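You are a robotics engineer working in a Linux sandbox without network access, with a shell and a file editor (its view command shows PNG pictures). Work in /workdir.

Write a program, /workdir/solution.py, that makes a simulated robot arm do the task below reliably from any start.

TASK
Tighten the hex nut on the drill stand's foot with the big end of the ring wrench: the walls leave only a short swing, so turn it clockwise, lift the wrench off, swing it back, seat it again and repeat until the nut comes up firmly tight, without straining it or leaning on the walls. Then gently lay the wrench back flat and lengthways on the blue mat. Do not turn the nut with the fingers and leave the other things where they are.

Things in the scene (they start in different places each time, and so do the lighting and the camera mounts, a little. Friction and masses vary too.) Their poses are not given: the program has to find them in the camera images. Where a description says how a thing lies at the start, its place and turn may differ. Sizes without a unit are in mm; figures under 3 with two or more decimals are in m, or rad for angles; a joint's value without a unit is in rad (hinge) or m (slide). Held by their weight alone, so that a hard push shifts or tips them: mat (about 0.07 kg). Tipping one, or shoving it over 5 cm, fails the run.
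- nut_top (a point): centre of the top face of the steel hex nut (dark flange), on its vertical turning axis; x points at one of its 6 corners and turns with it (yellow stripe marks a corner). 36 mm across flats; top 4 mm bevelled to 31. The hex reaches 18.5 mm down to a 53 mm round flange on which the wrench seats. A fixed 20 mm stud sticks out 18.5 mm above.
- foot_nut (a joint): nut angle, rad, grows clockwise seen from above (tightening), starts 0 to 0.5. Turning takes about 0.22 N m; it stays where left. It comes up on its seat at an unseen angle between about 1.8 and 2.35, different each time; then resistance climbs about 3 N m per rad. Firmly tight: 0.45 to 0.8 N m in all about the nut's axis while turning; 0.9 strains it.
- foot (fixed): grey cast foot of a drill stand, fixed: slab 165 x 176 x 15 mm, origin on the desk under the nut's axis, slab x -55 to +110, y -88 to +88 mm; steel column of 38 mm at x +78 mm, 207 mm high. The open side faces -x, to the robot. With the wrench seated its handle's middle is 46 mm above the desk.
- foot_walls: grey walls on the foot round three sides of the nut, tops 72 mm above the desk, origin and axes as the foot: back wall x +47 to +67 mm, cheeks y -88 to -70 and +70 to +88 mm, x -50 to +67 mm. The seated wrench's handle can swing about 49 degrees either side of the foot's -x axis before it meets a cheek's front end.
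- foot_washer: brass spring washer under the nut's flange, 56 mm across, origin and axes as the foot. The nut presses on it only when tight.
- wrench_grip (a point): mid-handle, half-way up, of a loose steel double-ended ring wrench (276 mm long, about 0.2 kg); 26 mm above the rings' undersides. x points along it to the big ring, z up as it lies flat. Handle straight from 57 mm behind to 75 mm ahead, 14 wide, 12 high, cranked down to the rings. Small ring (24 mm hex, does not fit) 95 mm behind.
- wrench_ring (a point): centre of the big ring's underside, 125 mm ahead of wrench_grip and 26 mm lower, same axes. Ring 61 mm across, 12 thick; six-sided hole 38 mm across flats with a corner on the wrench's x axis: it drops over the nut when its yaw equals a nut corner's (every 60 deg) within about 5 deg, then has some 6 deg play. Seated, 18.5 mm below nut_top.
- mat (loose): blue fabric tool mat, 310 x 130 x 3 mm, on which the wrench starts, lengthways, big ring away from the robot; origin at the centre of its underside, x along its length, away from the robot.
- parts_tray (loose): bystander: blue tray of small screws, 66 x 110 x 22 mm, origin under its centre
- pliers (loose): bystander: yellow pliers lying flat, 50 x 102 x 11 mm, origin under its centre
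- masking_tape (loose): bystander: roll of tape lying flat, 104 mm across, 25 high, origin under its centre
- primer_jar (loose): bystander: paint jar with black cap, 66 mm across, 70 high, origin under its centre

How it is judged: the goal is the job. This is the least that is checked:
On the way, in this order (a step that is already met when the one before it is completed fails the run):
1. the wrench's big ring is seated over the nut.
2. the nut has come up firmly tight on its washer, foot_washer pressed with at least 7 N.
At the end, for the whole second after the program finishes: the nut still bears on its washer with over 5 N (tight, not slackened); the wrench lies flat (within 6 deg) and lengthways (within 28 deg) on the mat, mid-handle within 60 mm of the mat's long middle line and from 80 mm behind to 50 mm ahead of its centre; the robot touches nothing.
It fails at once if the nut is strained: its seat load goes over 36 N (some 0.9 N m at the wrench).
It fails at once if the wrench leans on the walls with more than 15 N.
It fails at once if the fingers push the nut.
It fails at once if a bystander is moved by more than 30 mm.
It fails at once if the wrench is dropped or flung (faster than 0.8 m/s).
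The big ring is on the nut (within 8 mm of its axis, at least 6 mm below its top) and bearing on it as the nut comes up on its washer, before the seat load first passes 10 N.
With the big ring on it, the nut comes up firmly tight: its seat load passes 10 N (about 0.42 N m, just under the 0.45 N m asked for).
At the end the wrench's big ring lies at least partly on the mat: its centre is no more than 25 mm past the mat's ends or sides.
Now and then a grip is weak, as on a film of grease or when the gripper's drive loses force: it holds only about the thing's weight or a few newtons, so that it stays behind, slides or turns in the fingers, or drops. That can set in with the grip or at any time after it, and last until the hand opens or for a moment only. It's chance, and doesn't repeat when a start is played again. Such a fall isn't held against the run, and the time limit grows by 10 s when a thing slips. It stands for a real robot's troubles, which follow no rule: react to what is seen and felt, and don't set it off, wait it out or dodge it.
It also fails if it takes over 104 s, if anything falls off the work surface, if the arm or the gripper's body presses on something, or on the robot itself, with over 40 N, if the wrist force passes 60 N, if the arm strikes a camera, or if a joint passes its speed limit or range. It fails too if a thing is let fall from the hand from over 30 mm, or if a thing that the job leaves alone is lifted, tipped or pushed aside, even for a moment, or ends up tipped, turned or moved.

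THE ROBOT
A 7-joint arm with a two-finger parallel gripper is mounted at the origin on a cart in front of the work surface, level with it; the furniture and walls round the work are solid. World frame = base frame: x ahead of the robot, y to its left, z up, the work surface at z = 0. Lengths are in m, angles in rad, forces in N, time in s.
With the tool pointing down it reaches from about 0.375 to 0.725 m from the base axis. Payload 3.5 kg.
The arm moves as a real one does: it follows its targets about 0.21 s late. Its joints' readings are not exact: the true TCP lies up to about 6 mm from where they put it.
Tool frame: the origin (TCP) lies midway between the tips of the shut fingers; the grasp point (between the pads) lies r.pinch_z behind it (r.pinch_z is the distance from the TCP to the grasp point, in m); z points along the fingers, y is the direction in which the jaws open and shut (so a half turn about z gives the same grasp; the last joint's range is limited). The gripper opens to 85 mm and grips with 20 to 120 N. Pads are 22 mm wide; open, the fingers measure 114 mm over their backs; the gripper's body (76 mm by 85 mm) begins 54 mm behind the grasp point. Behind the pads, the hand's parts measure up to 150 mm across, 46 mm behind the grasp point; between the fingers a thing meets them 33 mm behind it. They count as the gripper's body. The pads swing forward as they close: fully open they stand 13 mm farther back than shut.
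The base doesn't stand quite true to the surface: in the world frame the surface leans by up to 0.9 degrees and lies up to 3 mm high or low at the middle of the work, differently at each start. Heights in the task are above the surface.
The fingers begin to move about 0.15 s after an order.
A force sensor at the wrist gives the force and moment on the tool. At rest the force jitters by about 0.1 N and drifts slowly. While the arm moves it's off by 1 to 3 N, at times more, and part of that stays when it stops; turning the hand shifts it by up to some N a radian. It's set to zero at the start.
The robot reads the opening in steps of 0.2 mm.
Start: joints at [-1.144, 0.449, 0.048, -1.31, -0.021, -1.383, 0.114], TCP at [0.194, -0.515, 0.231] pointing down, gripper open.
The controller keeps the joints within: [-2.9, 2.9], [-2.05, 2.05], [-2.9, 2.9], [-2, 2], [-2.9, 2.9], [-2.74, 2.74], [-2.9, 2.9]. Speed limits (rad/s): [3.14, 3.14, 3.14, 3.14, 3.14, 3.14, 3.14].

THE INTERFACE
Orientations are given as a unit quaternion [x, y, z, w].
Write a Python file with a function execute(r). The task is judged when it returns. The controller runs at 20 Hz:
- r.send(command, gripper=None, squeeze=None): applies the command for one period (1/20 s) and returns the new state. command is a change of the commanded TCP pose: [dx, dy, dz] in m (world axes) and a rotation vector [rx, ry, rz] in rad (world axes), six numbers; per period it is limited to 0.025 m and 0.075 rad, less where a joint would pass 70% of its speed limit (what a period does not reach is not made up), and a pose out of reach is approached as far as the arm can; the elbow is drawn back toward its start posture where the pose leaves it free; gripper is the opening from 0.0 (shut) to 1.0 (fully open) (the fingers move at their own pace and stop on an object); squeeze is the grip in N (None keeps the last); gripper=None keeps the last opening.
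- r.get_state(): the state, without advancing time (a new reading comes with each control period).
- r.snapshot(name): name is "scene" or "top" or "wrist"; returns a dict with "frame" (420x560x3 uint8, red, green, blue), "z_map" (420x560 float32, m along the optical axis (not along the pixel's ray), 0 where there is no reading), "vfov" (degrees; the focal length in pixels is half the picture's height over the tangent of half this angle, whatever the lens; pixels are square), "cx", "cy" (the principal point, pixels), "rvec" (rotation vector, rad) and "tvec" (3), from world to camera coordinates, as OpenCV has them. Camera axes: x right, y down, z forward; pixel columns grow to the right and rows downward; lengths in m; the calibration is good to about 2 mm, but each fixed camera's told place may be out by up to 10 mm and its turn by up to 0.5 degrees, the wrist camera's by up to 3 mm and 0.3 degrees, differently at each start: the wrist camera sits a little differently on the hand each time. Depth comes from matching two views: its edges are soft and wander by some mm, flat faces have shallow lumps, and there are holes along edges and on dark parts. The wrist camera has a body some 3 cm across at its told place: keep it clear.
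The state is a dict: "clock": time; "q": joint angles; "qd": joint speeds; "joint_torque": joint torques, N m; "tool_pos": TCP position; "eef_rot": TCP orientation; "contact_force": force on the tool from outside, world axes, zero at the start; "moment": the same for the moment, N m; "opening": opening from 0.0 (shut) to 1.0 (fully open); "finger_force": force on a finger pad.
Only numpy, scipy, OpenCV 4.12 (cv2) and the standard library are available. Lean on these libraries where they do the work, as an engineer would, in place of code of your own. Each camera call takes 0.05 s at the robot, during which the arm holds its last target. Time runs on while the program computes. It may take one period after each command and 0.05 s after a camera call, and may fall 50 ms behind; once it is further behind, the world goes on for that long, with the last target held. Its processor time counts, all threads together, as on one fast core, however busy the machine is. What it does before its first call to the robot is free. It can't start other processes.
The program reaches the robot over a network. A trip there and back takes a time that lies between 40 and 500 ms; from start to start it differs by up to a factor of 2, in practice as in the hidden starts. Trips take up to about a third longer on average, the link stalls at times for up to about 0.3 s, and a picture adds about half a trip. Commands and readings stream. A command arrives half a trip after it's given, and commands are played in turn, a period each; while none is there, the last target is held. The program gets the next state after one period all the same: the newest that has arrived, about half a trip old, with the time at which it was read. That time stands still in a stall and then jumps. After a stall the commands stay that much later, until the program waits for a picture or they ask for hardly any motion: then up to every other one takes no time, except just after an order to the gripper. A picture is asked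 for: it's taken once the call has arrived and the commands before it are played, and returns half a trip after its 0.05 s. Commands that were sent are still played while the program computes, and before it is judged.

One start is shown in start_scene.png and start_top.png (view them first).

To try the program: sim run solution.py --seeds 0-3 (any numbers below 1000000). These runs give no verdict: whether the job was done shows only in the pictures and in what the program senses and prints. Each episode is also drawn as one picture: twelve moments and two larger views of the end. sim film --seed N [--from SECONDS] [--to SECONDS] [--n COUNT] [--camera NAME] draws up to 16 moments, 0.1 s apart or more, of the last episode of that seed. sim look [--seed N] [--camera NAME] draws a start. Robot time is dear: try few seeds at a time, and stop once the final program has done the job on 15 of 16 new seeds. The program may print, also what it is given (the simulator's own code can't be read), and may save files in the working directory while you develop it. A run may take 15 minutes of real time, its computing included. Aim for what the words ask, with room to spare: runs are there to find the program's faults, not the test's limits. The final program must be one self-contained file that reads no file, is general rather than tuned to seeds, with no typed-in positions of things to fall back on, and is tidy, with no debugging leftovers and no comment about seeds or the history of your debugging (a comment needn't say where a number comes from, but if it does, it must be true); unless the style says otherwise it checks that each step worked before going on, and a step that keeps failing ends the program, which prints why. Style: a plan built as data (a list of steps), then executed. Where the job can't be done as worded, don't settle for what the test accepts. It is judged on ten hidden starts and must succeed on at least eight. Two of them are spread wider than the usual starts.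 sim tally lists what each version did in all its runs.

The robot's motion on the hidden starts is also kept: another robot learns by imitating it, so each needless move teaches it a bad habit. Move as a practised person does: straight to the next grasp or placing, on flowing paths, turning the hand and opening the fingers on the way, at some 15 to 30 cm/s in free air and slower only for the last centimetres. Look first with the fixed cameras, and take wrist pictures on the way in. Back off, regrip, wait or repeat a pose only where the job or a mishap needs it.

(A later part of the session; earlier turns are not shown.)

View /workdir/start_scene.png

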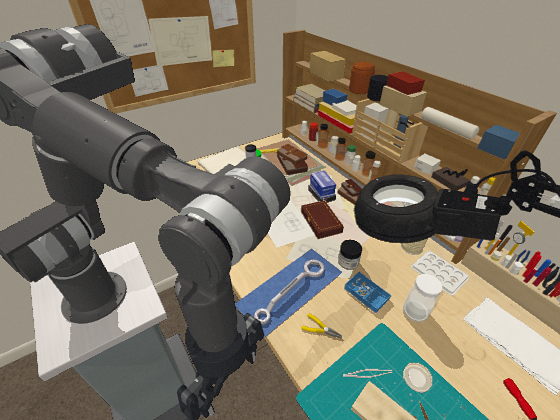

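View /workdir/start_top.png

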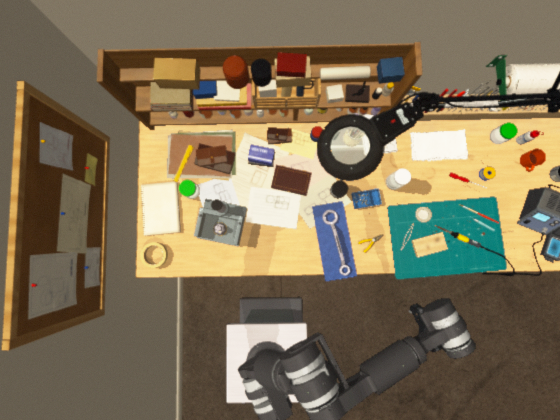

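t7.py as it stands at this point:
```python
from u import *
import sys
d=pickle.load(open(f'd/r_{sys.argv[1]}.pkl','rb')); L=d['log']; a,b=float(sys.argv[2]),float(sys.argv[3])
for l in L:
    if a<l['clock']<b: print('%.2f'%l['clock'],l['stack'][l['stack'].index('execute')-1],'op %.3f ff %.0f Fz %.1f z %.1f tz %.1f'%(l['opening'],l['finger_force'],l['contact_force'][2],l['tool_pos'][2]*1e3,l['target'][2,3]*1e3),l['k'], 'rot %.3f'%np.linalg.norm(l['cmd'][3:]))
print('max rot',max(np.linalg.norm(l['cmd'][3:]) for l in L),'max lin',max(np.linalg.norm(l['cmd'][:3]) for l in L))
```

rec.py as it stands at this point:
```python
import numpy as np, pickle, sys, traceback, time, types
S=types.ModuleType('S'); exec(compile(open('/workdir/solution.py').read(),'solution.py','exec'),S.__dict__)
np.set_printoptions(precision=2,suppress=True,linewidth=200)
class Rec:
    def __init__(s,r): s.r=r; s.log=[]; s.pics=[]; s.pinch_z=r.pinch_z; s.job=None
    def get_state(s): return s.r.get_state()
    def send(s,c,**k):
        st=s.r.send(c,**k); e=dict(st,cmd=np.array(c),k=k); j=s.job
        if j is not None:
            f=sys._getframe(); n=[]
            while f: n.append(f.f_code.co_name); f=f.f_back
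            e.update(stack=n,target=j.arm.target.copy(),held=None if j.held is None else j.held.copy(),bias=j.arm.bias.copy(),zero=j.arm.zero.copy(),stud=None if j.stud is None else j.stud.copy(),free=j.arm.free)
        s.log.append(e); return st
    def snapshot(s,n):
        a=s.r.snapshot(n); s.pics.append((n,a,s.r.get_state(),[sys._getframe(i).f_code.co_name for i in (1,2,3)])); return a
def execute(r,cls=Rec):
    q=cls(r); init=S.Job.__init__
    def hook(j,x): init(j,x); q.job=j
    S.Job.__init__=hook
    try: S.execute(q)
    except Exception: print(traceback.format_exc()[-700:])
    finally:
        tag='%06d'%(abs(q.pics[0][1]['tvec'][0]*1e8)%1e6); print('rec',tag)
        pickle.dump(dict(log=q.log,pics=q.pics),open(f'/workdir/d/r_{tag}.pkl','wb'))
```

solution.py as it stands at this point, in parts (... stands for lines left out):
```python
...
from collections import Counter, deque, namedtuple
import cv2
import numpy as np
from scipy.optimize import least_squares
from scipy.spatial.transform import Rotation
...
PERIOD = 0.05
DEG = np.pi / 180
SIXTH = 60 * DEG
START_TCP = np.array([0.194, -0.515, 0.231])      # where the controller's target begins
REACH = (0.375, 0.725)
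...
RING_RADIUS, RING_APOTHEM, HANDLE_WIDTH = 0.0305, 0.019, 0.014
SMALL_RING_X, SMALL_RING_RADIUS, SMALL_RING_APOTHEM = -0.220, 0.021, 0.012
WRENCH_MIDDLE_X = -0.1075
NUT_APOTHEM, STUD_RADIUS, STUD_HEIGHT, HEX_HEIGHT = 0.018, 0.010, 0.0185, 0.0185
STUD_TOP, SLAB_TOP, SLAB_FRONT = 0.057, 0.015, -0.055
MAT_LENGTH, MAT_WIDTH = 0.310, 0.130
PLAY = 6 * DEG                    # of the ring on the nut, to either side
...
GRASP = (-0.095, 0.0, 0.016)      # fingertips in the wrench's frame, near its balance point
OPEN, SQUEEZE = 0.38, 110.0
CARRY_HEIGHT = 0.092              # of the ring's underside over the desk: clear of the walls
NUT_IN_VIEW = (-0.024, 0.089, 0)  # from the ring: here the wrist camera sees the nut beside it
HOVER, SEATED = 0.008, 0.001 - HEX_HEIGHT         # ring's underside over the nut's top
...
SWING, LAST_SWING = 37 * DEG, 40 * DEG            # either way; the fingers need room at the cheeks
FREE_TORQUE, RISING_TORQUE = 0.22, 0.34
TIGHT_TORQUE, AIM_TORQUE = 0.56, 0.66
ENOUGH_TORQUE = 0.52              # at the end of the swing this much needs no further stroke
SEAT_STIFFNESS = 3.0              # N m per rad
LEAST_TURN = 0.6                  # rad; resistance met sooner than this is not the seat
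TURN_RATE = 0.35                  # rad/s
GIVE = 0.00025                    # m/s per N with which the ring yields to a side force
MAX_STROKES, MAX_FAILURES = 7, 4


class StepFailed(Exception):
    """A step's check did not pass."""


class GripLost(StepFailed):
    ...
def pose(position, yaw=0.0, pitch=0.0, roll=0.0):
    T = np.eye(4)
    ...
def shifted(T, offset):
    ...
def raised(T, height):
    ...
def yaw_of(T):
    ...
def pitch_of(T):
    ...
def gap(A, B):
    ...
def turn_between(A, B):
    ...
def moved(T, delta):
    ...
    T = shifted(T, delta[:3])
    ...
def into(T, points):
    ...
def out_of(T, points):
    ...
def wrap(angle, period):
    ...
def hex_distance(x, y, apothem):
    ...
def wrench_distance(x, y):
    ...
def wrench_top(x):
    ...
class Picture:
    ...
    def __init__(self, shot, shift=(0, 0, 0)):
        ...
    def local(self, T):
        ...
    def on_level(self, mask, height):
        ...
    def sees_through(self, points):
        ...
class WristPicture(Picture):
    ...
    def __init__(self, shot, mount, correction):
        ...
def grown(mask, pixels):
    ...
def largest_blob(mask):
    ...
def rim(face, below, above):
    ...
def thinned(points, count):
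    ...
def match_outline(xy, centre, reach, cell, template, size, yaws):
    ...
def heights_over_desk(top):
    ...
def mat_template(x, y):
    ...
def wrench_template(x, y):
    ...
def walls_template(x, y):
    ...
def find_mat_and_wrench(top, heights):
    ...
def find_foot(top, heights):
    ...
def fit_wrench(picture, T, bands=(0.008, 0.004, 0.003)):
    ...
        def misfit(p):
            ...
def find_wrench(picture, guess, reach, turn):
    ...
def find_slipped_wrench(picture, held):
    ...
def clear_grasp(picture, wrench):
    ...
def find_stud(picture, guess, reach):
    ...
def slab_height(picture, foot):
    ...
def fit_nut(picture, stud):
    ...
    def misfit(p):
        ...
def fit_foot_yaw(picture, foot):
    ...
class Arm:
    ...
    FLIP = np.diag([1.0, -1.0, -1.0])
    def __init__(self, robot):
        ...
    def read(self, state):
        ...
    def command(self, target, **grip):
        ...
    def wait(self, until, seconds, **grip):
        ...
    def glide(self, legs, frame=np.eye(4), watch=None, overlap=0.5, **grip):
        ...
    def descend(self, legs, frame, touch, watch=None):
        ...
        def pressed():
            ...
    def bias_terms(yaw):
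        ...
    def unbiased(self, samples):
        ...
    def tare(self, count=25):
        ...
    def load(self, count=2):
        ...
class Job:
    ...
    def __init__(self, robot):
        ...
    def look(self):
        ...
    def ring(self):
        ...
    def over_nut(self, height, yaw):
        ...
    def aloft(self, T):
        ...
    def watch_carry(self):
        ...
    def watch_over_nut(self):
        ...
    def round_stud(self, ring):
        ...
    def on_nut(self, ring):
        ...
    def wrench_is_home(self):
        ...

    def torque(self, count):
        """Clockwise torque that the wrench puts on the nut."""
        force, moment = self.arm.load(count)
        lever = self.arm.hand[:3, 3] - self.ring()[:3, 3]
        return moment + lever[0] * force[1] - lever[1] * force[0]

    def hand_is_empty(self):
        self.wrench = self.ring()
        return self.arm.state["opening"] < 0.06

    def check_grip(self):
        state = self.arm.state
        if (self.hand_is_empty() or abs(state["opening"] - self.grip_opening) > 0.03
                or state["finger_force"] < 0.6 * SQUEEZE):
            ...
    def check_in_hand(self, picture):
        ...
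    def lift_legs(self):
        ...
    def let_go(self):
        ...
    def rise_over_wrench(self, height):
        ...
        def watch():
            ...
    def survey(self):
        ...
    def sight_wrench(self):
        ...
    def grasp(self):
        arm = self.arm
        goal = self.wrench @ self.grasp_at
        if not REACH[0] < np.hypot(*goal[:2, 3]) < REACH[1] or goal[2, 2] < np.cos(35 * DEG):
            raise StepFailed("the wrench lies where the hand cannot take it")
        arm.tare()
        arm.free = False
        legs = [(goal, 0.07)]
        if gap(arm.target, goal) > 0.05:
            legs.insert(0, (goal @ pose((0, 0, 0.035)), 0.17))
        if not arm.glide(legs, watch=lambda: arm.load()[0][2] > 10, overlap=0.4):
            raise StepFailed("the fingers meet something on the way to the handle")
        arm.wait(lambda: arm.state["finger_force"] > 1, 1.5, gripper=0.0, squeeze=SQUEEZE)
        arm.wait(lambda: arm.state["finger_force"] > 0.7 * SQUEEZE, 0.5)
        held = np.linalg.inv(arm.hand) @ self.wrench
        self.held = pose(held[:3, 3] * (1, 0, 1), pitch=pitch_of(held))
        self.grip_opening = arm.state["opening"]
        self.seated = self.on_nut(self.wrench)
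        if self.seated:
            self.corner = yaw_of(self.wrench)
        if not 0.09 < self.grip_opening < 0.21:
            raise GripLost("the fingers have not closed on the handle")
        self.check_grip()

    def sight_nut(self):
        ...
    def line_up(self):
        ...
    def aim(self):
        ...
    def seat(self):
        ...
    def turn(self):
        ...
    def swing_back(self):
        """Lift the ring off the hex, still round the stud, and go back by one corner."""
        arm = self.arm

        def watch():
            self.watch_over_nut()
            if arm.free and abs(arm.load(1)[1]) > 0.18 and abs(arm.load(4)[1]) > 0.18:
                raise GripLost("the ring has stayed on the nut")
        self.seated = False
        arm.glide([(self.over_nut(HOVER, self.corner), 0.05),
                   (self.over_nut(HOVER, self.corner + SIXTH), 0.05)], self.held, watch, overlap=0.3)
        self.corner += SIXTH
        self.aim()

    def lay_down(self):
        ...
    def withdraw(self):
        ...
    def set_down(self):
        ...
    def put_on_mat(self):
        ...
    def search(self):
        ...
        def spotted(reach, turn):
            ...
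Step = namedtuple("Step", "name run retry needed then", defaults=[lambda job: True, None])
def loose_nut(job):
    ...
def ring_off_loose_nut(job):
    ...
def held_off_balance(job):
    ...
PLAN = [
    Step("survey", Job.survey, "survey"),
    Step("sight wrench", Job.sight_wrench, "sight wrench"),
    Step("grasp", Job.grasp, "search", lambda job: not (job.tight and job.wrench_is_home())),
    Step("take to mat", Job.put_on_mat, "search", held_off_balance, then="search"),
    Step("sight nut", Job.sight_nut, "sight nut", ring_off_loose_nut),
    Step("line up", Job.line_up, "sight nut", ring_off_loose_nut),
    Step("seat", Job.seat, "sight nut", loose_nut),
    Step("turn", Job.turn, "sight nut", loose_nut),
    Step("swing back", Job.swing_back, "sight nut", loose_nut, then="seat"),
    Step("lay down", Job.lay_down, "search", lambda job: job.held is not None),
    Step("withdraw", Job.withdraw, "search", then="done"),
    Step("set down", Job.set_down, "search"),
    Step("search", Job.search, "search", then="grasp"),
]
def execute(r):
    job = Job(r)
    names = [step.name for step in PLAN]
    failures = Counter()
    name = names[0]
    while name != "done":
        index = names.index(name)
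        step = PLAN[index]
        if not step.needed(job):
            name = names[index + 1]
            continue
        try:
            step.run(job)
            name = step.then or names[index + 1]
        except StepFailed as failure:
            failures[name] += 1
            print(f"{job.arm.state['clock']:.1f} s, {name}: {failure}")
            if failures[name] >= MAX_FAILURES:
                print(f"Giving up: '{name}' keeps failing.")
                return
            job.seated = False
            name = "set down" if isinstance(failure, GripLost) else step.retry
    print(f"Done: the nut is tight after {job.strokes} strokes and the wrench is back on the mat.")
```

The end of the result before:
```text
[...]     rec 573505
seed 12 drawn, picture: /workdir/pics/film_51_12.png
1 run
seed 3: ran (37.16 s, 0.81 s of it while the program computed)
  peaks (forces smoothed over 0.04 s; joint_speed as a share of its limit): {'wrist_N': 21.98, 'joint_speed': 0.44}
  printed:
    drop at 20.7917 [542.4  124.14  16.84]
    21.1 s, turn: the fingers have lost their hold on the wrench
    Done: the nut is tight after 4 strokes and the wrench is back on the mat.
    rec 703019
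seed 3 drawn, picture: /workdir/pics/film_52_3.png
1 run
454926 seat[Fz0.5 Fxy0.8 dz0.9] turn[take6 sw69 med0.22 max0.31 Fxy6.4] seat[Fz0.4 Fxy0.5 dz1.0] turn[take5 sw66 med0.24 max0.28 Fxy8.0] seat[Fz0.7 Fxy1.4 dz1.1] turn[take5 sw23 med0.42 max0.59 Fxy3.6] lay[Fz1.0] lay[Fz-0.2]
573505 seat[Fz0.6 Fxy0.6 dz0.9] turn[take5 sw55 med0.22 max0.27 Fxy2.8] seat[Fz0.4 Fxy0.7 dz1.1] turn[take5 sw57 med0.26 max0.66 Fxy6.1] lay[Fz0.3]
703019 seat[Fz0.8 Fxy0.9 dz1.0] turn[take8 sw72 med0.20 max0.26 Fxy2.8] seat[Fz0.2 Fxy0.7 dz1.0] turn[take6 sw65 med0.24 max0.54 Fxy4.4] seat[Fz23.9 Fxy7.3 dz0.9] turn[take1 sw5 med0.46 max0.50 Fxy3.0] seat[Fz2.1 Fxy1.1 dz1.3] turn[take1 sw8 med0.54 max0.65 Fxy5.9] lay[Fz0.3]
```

```bash
cd /workdir; python3 t7.py 454926 3.8 15.2 | cut -c1-95 | awk '{k=$2" "$4" "$6; if(k!=p) print; p=k}'
```

```text
3.94 grasp op 0.166 ff 0 Fz 1.1 z 12.7 tz 11.6 {} rot 0.000
4.02 grasp op 0.131 ff 110 Fz 11.3 z 12.9 tz 11.6 {} rot 0.000
4.07 sight_nut op 0.131 ff 111 Fz 12.5 z 12.9 tz 12.8 {} rot 0.000
4.16 sight_nut op 0.131 ff 110 Fz 10.4 z 12.9 tz 21.6 {} rot 0.000
4.20 sight_nut op 0.138 ff 88 Fz 1.8 z 12.9 tz 28.8 {} rot 0.000
4.27 sight_nut op 0.151 ff 45 Fz 5.3 z 12.4 tz 37.4 {} rot 0.000
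4.82 set_down op 0.151 ff 41 Fz -1.2 z 32.4 tz 37.4 {} rot 0.000
6.42 set_down op 0.158 ff 22 Fz -1.6 z 12.6 tz 12.2 {} rot 0.000
6.47 set_down op 0.235 ff 0 Fz 0.2 z 12.7 tz 12.2 {} rot 0.000
6.50 set_down op 0.294 ff 0 Fz 0.2 z 12.8 tz 12.2 {} rot 0.000
6.87 grasp op 0.380 ff 0 Fz 0.3 z 12.6 tz 12.2 {} rot 0.001
7.47 grasp op 0.351 ff 0 Fz 0.1 z 11.1 tz 11.7 {} rot 0.000
7.52 grasp op 0.267 ff 0 Fz 0.3 z 11.3 tz 11.7 {} rot 0.000
7.57 grasp op 0.180 ff 0 Fz 0.1 z 11.4 tz 11.7 {} rot 0.000
7.61 grasp op 0.131 ff 111 Fz -0.8 z 11.9 tz 11.7 {} rot 0.000
7.67 sight_nut op 0.131 ff 110 Fz 0.8 z 11.9 tz 12.9 {} rot 0.000
8.17 sight_nut op 0.143 ff 70 Fz -2.1 z 34.5 tz 92.7 {} rot 0.000
8.21 sight_nut op 0.146 ff 62 Fz -1.7 z 41.5 tz 97.9 {} rot 0.000
8.55 set_down op 0.146 ff 61 Fz -0.9 z 92.4 tz 97.9 {} rot 0.000
10.66 set_down op 0.153 ff 40 Fz -1.7 z 12.1 tz 11.8 {} rot 0.000
10.72 set_down op 0.245 ff 0 Fz 0.4 z 12.1 tz 11.8 {} rot 0.000
10.76 set_down op 0.316 ff 0 Fz 0.2 z 12.2 tz 11.8 {} rot 0.000
11.12 grasp op 0.380 ff 0 Fz 0.1 z 11.8 tz 11.8 {} rot 0.001
11.72 grasp op 0.373 ff 0 Fz 0.4 z 10.9 tz 11.7 {} rot 0.000
11.78 grasp op 0.282 ff 0 Fz 0.3 z 11.2 tz 11.7 {} rot 0.000
11.82 grasp op 0.195 ff 0 Fz 0.1 z 11.4 tz 11.7 {} rot 0.000
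11.87 grasp op 0.136 ff 95 Fz 3.7 z 11.7 tz 11.7 {} rot 0.000
11.93 sight_nut op 0.131 ff 110 Fz 0.6 z 11.8 tz 12.8 {} rot 0.000
12.12 sight_nut op 0.153 ff 42 Fz -1.6 z 11.8 tz 37.6 {} rot 0.000
12.42 set_down op 0.158 ff 23 Fz -0.9 z 29.3 tz 37.6 {} rot 0.000
14.16 set_down op 0.198 ff 0 Fz -0.1 z 12.4 tz 11.9 {} rot 0.000
14.21 set_down op 0.284 ff 0 Fz 0.1 z 12.3 tz 11.9 {} rot 0.000
14.57 grasp op 0.380 ff 0 Fz 0.2 z 12.1 tz 11.8 {} rot 0.001
max rot 0.06276119675694176 max lin 0.017263614146995905
```

```bash
cd /workdir; python3 - <<'E'
s=open('solution.py').read()
def rp(a,b,n=1):
    global s
    assert s.count(a)==n,(a,s.count(a))
    s=s.replace(a,b)
rp("MAX_STROKES, MAX_FAILURES = 7, 4","MAX_STROKES = 9\nMAX_FAILURES = 6                  # of one step in a row")
rp('''            step.run(job)
''','''            step.run(job)
            failures[name] = 0
''')
rp('''        arm.wait(lambda: arm.state["finger_force"] > 1,''','''        arm.wait(lambda: gap(arm.hand, goal) < 0.008, 0.5)
        arm.wait(lambda: arm.state["finger_force"] > 1,''')
rp('''        arm.glide([(self.over_nut(HOVER, self.corner), 0.05),
                   (self.over_nut(HOVER, self.corner + SIXTH), 0.05)], self.held, watch, overlap=0.3)
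''','''        legs = [(self.over_nut(HOVER, yaw), 0.05) for yaw in (self.corner, self.corner + SIXTH)]
        arm.glide(legs, self.held, watch, overlap=0.3)
''')
rp('''    def hand_is_empty(self):
''','''    def hand_is_empty(self):
        """Whether the fingers have shut on nothing; also notes where the wrench should be now."""
''')
open('solution.py','w').write(s)
E
sed -n 1,60p solution.py; sim run rec.py --seeds 300-307 | tee o.txt | grep -v 'drawn\|printed'; python3 rep.py $(grep -o 'rec [0-9]*' o.txt | cut -c5-) | grep -v 'stud corr'
```

```text
"""Tighten the drill stand's nut with the ring wrench, then lay the wrench back on its mat.

Poses are 4x4 matrices with z up.  The hand's frame is the tool frame turned half a turn about
its x axis; the wrench's frame sits under the centre of the big ring, x away from the handle.
The job itself is the list PLAN at the end of the file.
"""
from collections import Counter, deque, namedtuple

import cv2
import numpy as np
from scipy.optimize import least_squares
from scipy.spatial.transform import Rotation

cv2.setNumThreads(1)

PERIOD = 0.05
DEG = np.pi / 180
SIXTH = 60 * DEG

START_TCP = np.array([0.194, -0.515, 0.231])      # where the controller's target begins
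REACH = (0.375, 0.725)

# The things' sizes, m.
RING_RADIUS, RING_APOTHEM, HANDLE_WIDTH = 0.0305, 0.019, 0.014
SMALL_RING_X, SMALL_RING_RADIUS, SMALL_RING_APOTHEM = -0.220, 0.021, 0.012
WRENCH_MIDDLE_X = -0.1075
NUT_APOTHEM, STUD_RADIUS, STUD_HEIGHT, HEX_HEIGHT = 0.018, 0.010, 0.0185, 0.0185
STUD_TOP, SLAB_TOP, SLAB_FRONT = 0.057, 0.015, -0.055
MAT_LENGTH, MAT_WIDTH = 0.310, 0.130
PLAY = 6 * DEG                    # of the ring on the nut, to either side

# Holding the wrench.
GRASP = (-0.095, 0.0, 0.016)      # fingertips in the wrench's frame, near its balance point
OPEN, SQUEEZE = 0.38, 110.0
CARRY_HEIGHT = 0.092              # of the ring's underside over the desk: clear of the walls
NUT_IN_VIEW = (-0.024, 0.089, 0)  # from the ring: here the wrist camera sees the nut beside it
HOVER, SEATED = 0.008, 0.001 - HEX_HEIGHT         # ring's underside over the nut's top

# Turning the nut.
SWING, LAST_SWING = 37 * DEG, 40 * DEG            # either way; the fingers need room at the cheeks
FREE_TORQUE, RISING_TORQUE = 0.22, 0.34
TIGHT_TORQUE, AIM_TORQUE = 0.56, 0.66
ENOUGH_TORQUE = 0.52              # at the end of the swing this much needs no further stroke
SEAT_STIFFNESS = 3.0              # N m per rad
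LEAST_TURN = 0.6                  # rad; resistance met sooner than this is not the seat
TURN_RATE = 0.35                  # rad/s
GIVE = 0.00025                    # m/s per N with which the ring yields to a side force
MAX_STROKES = 9
MAX_FAILURES = 6                  # of one step in a row


class StepFailed(Exception):
    """A step's check did not pass."""


class GripLost(StepFailed):
    """The wrench is no longer firmly where it was in the fingers."""


# ---------------------------------------------------------------- geometry
seed 300: ran (32.99 s, 0.43 s of it while the program computed)
  peaks (forces smoothed over 0.04 s; joint_speed as a share of its limit): {'wrist_N': 5.31, 'joint_speed': 0.42}
    Done: the nut is tight after 3 strokes and the wrench is back on the mat.
    rec 182738
seed 301: ran (37.75 s, 0.65 s of it while the program computed)
  peaks (forces smoothed over 0.04 s; joint_speed as a share of its limit): {'wrist_N': 5.84, 'joint_speed': 0.43}
    4.6 s, sight nut: the fingers have lost their hold on the wrench
    Done: the nut is tight after 3 strokes and the wrench is back on the mat.
    rec 693207
seed 302: ran (31.03 s, 0.47 s of it while the program computed)
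  peaks (forces smoothed over 0.04 s; joint_speed as a share of its limit): {'wrist_N': 7.52, 'joint_speed': 0.42}
    Done: the nut is tight after 2 strokes and the wrench is back on the mat.
    rec 456255
seed 303: ran (27.55 s, 0.52 s of it while the program computed)
  peaks (forces smoothed over 0.04 s; joint_speed as a share of its limit): {'wrist_N': 6.44, 'joint_speed': 0.43}
    Done: the nut is tight after 2 strokes and the wrench is back on the mat.
    rec 924163
seed 304: ran (37.48 s, 0.44 s of it while the program computed)
  peaks (forces smoothed over 0.04 s; joint_speed as a share of its limit): {'wrist_N': 6.22, 'joint_speed': 0.42}
    Done: the nut is tight after 3 strokes and the wrench is back on the mat.
    rec 801944
seed 305: ran (32.62 s, 0.44 s of it while the program computed)
  peaks (forces smoothed over 0.04 s; joint_speed as a share of its limit): {'wrist_N': 4.57, 'joint_speed': 0.42}
    Done: the nut is tight after 2 strokes and the wrench is back on the mat.
    rec 973311
seed 306: ran (35.36 s, 0.58 s of it while the program computed)
  peaks (forces smoothed over 0.04 s; joint_speed as a share of its limit): {'wrist_N': 6.32, 'joint_speed': 0.42}
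    Done: the nut is tight after 3 strokes and the wrench is back on the mat.
    rec 136834
seed 307: ran (35.21 s, 0.53 s of it while the program computed)
  peaks (forces smoothed over 0.04 s; joint_speed as a share of its limit): {'wrist_N': 5.58, 'joint_speed': 0.42}
    Done: the nut is tight after 3 strokes and the wrench is back on the mat.
    rec 050237
8 run
182738 seat[Fz0.6 Fxy1.0 dz0.8] turn[take9 sw53 med0.24 max0.28 Fxy2.6] seat[Fz0.5 Fxy0.5 dz1.0] turn[take5 sw66 med0.25 max0.32 Fxy3.8] seat[Fz0.8 Fxy1.1 dz1.0] turn[take6 sw21 med0.47 max0.63 Fxy4.3] lay[Fz0.3]
693207 seat[Fz0.7 Fxy0.7 dz0.8] turn[take7 sw48 med0.22 max0.30 Fxy3.4] seat[Fz0.5 Fxy0.9 dz1.2] turn[take5 sw66 med0.22 max0.26 Fxy5.5] seat[Fz0.6 Fxy0.6 dz1.4] turn[take6 sw18 med0.50 max0.62 Fxy3.8] lay[Fz0.5]
456255 seat[Fz0.3 Fxy0.7 dz0.9] turn[take8 sw69 med0.24 max0.29 Fxy8.0] seat[Fz0.2 Fxy0.7 dz1.0] turn[take5 sw64 med0.24 max0.68 Fxy6.5] lay[Fz0.9]
924163 seat[Fz0.8 Fxy0.9 dz0.9] turn[take8 sw52 med0.22 max0.28 Fxy4.1] seat[Fz0.4 Fxy0.8 dz0.7] turn[take6 sw57 med0.23 max0.65 Fxy5.7] lay[Fz0.5]
801944 seat[Fz0.3 Fxy1.0 dz0.7] turn[take6 sw64 med0.24 max0.30 Fxy4.2] seat[Fz0.4 Fxy1.0 dz0.9] turn[take6 sw66 med0.25 max0.30 Fxy4.4] seat[Fz0.6 Fxy0.5 dz0.9] turn[take6 sw17 med0.53 max0.62 Fxy4.9] lay[Fz0.2]
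973311 seat[Fz0.4 Fxy0.5 dz0.7] turn[take8 sw64 med0.23 max0.29 Fxy4.3] seat[Fz0.5 Fxy1.3 dz0.9] turn[take6 sw69 med0.22 max0.63 Fxy2.7] lay[Fz0.4]
136834 seat[Fz0.7 Fxy0.7 dz0.9] turn[take5 sw47 med0.22 max0.28 Fxy5.4] seat[Fz0.6 Fxy0.8 dz0.9] turn[take5 sw66 med0.23 max0.29 Fxy4.4] seat[Fz0.2 Fxy0.8 dz0.9] turn[take5 sw15 med0.56 max0.62 Fxy3.6] lay[Fz0.1]
050237 seat[Fz0.7 Fxy0.7 dz0.8] turn[take7 sw51 med0.23 max0.26 Fxy4.5] seat[Fz0.4 Fxy0.7 dz0.8] turn[take5 sw66 med0.19 max0.28 Fxy2.6] seat[Fz0.7 Fxy1.0 dz0.7] turn[take5 sw25 med0.43 max0.63 Fxy5.2] lay[Fz0.5]
```

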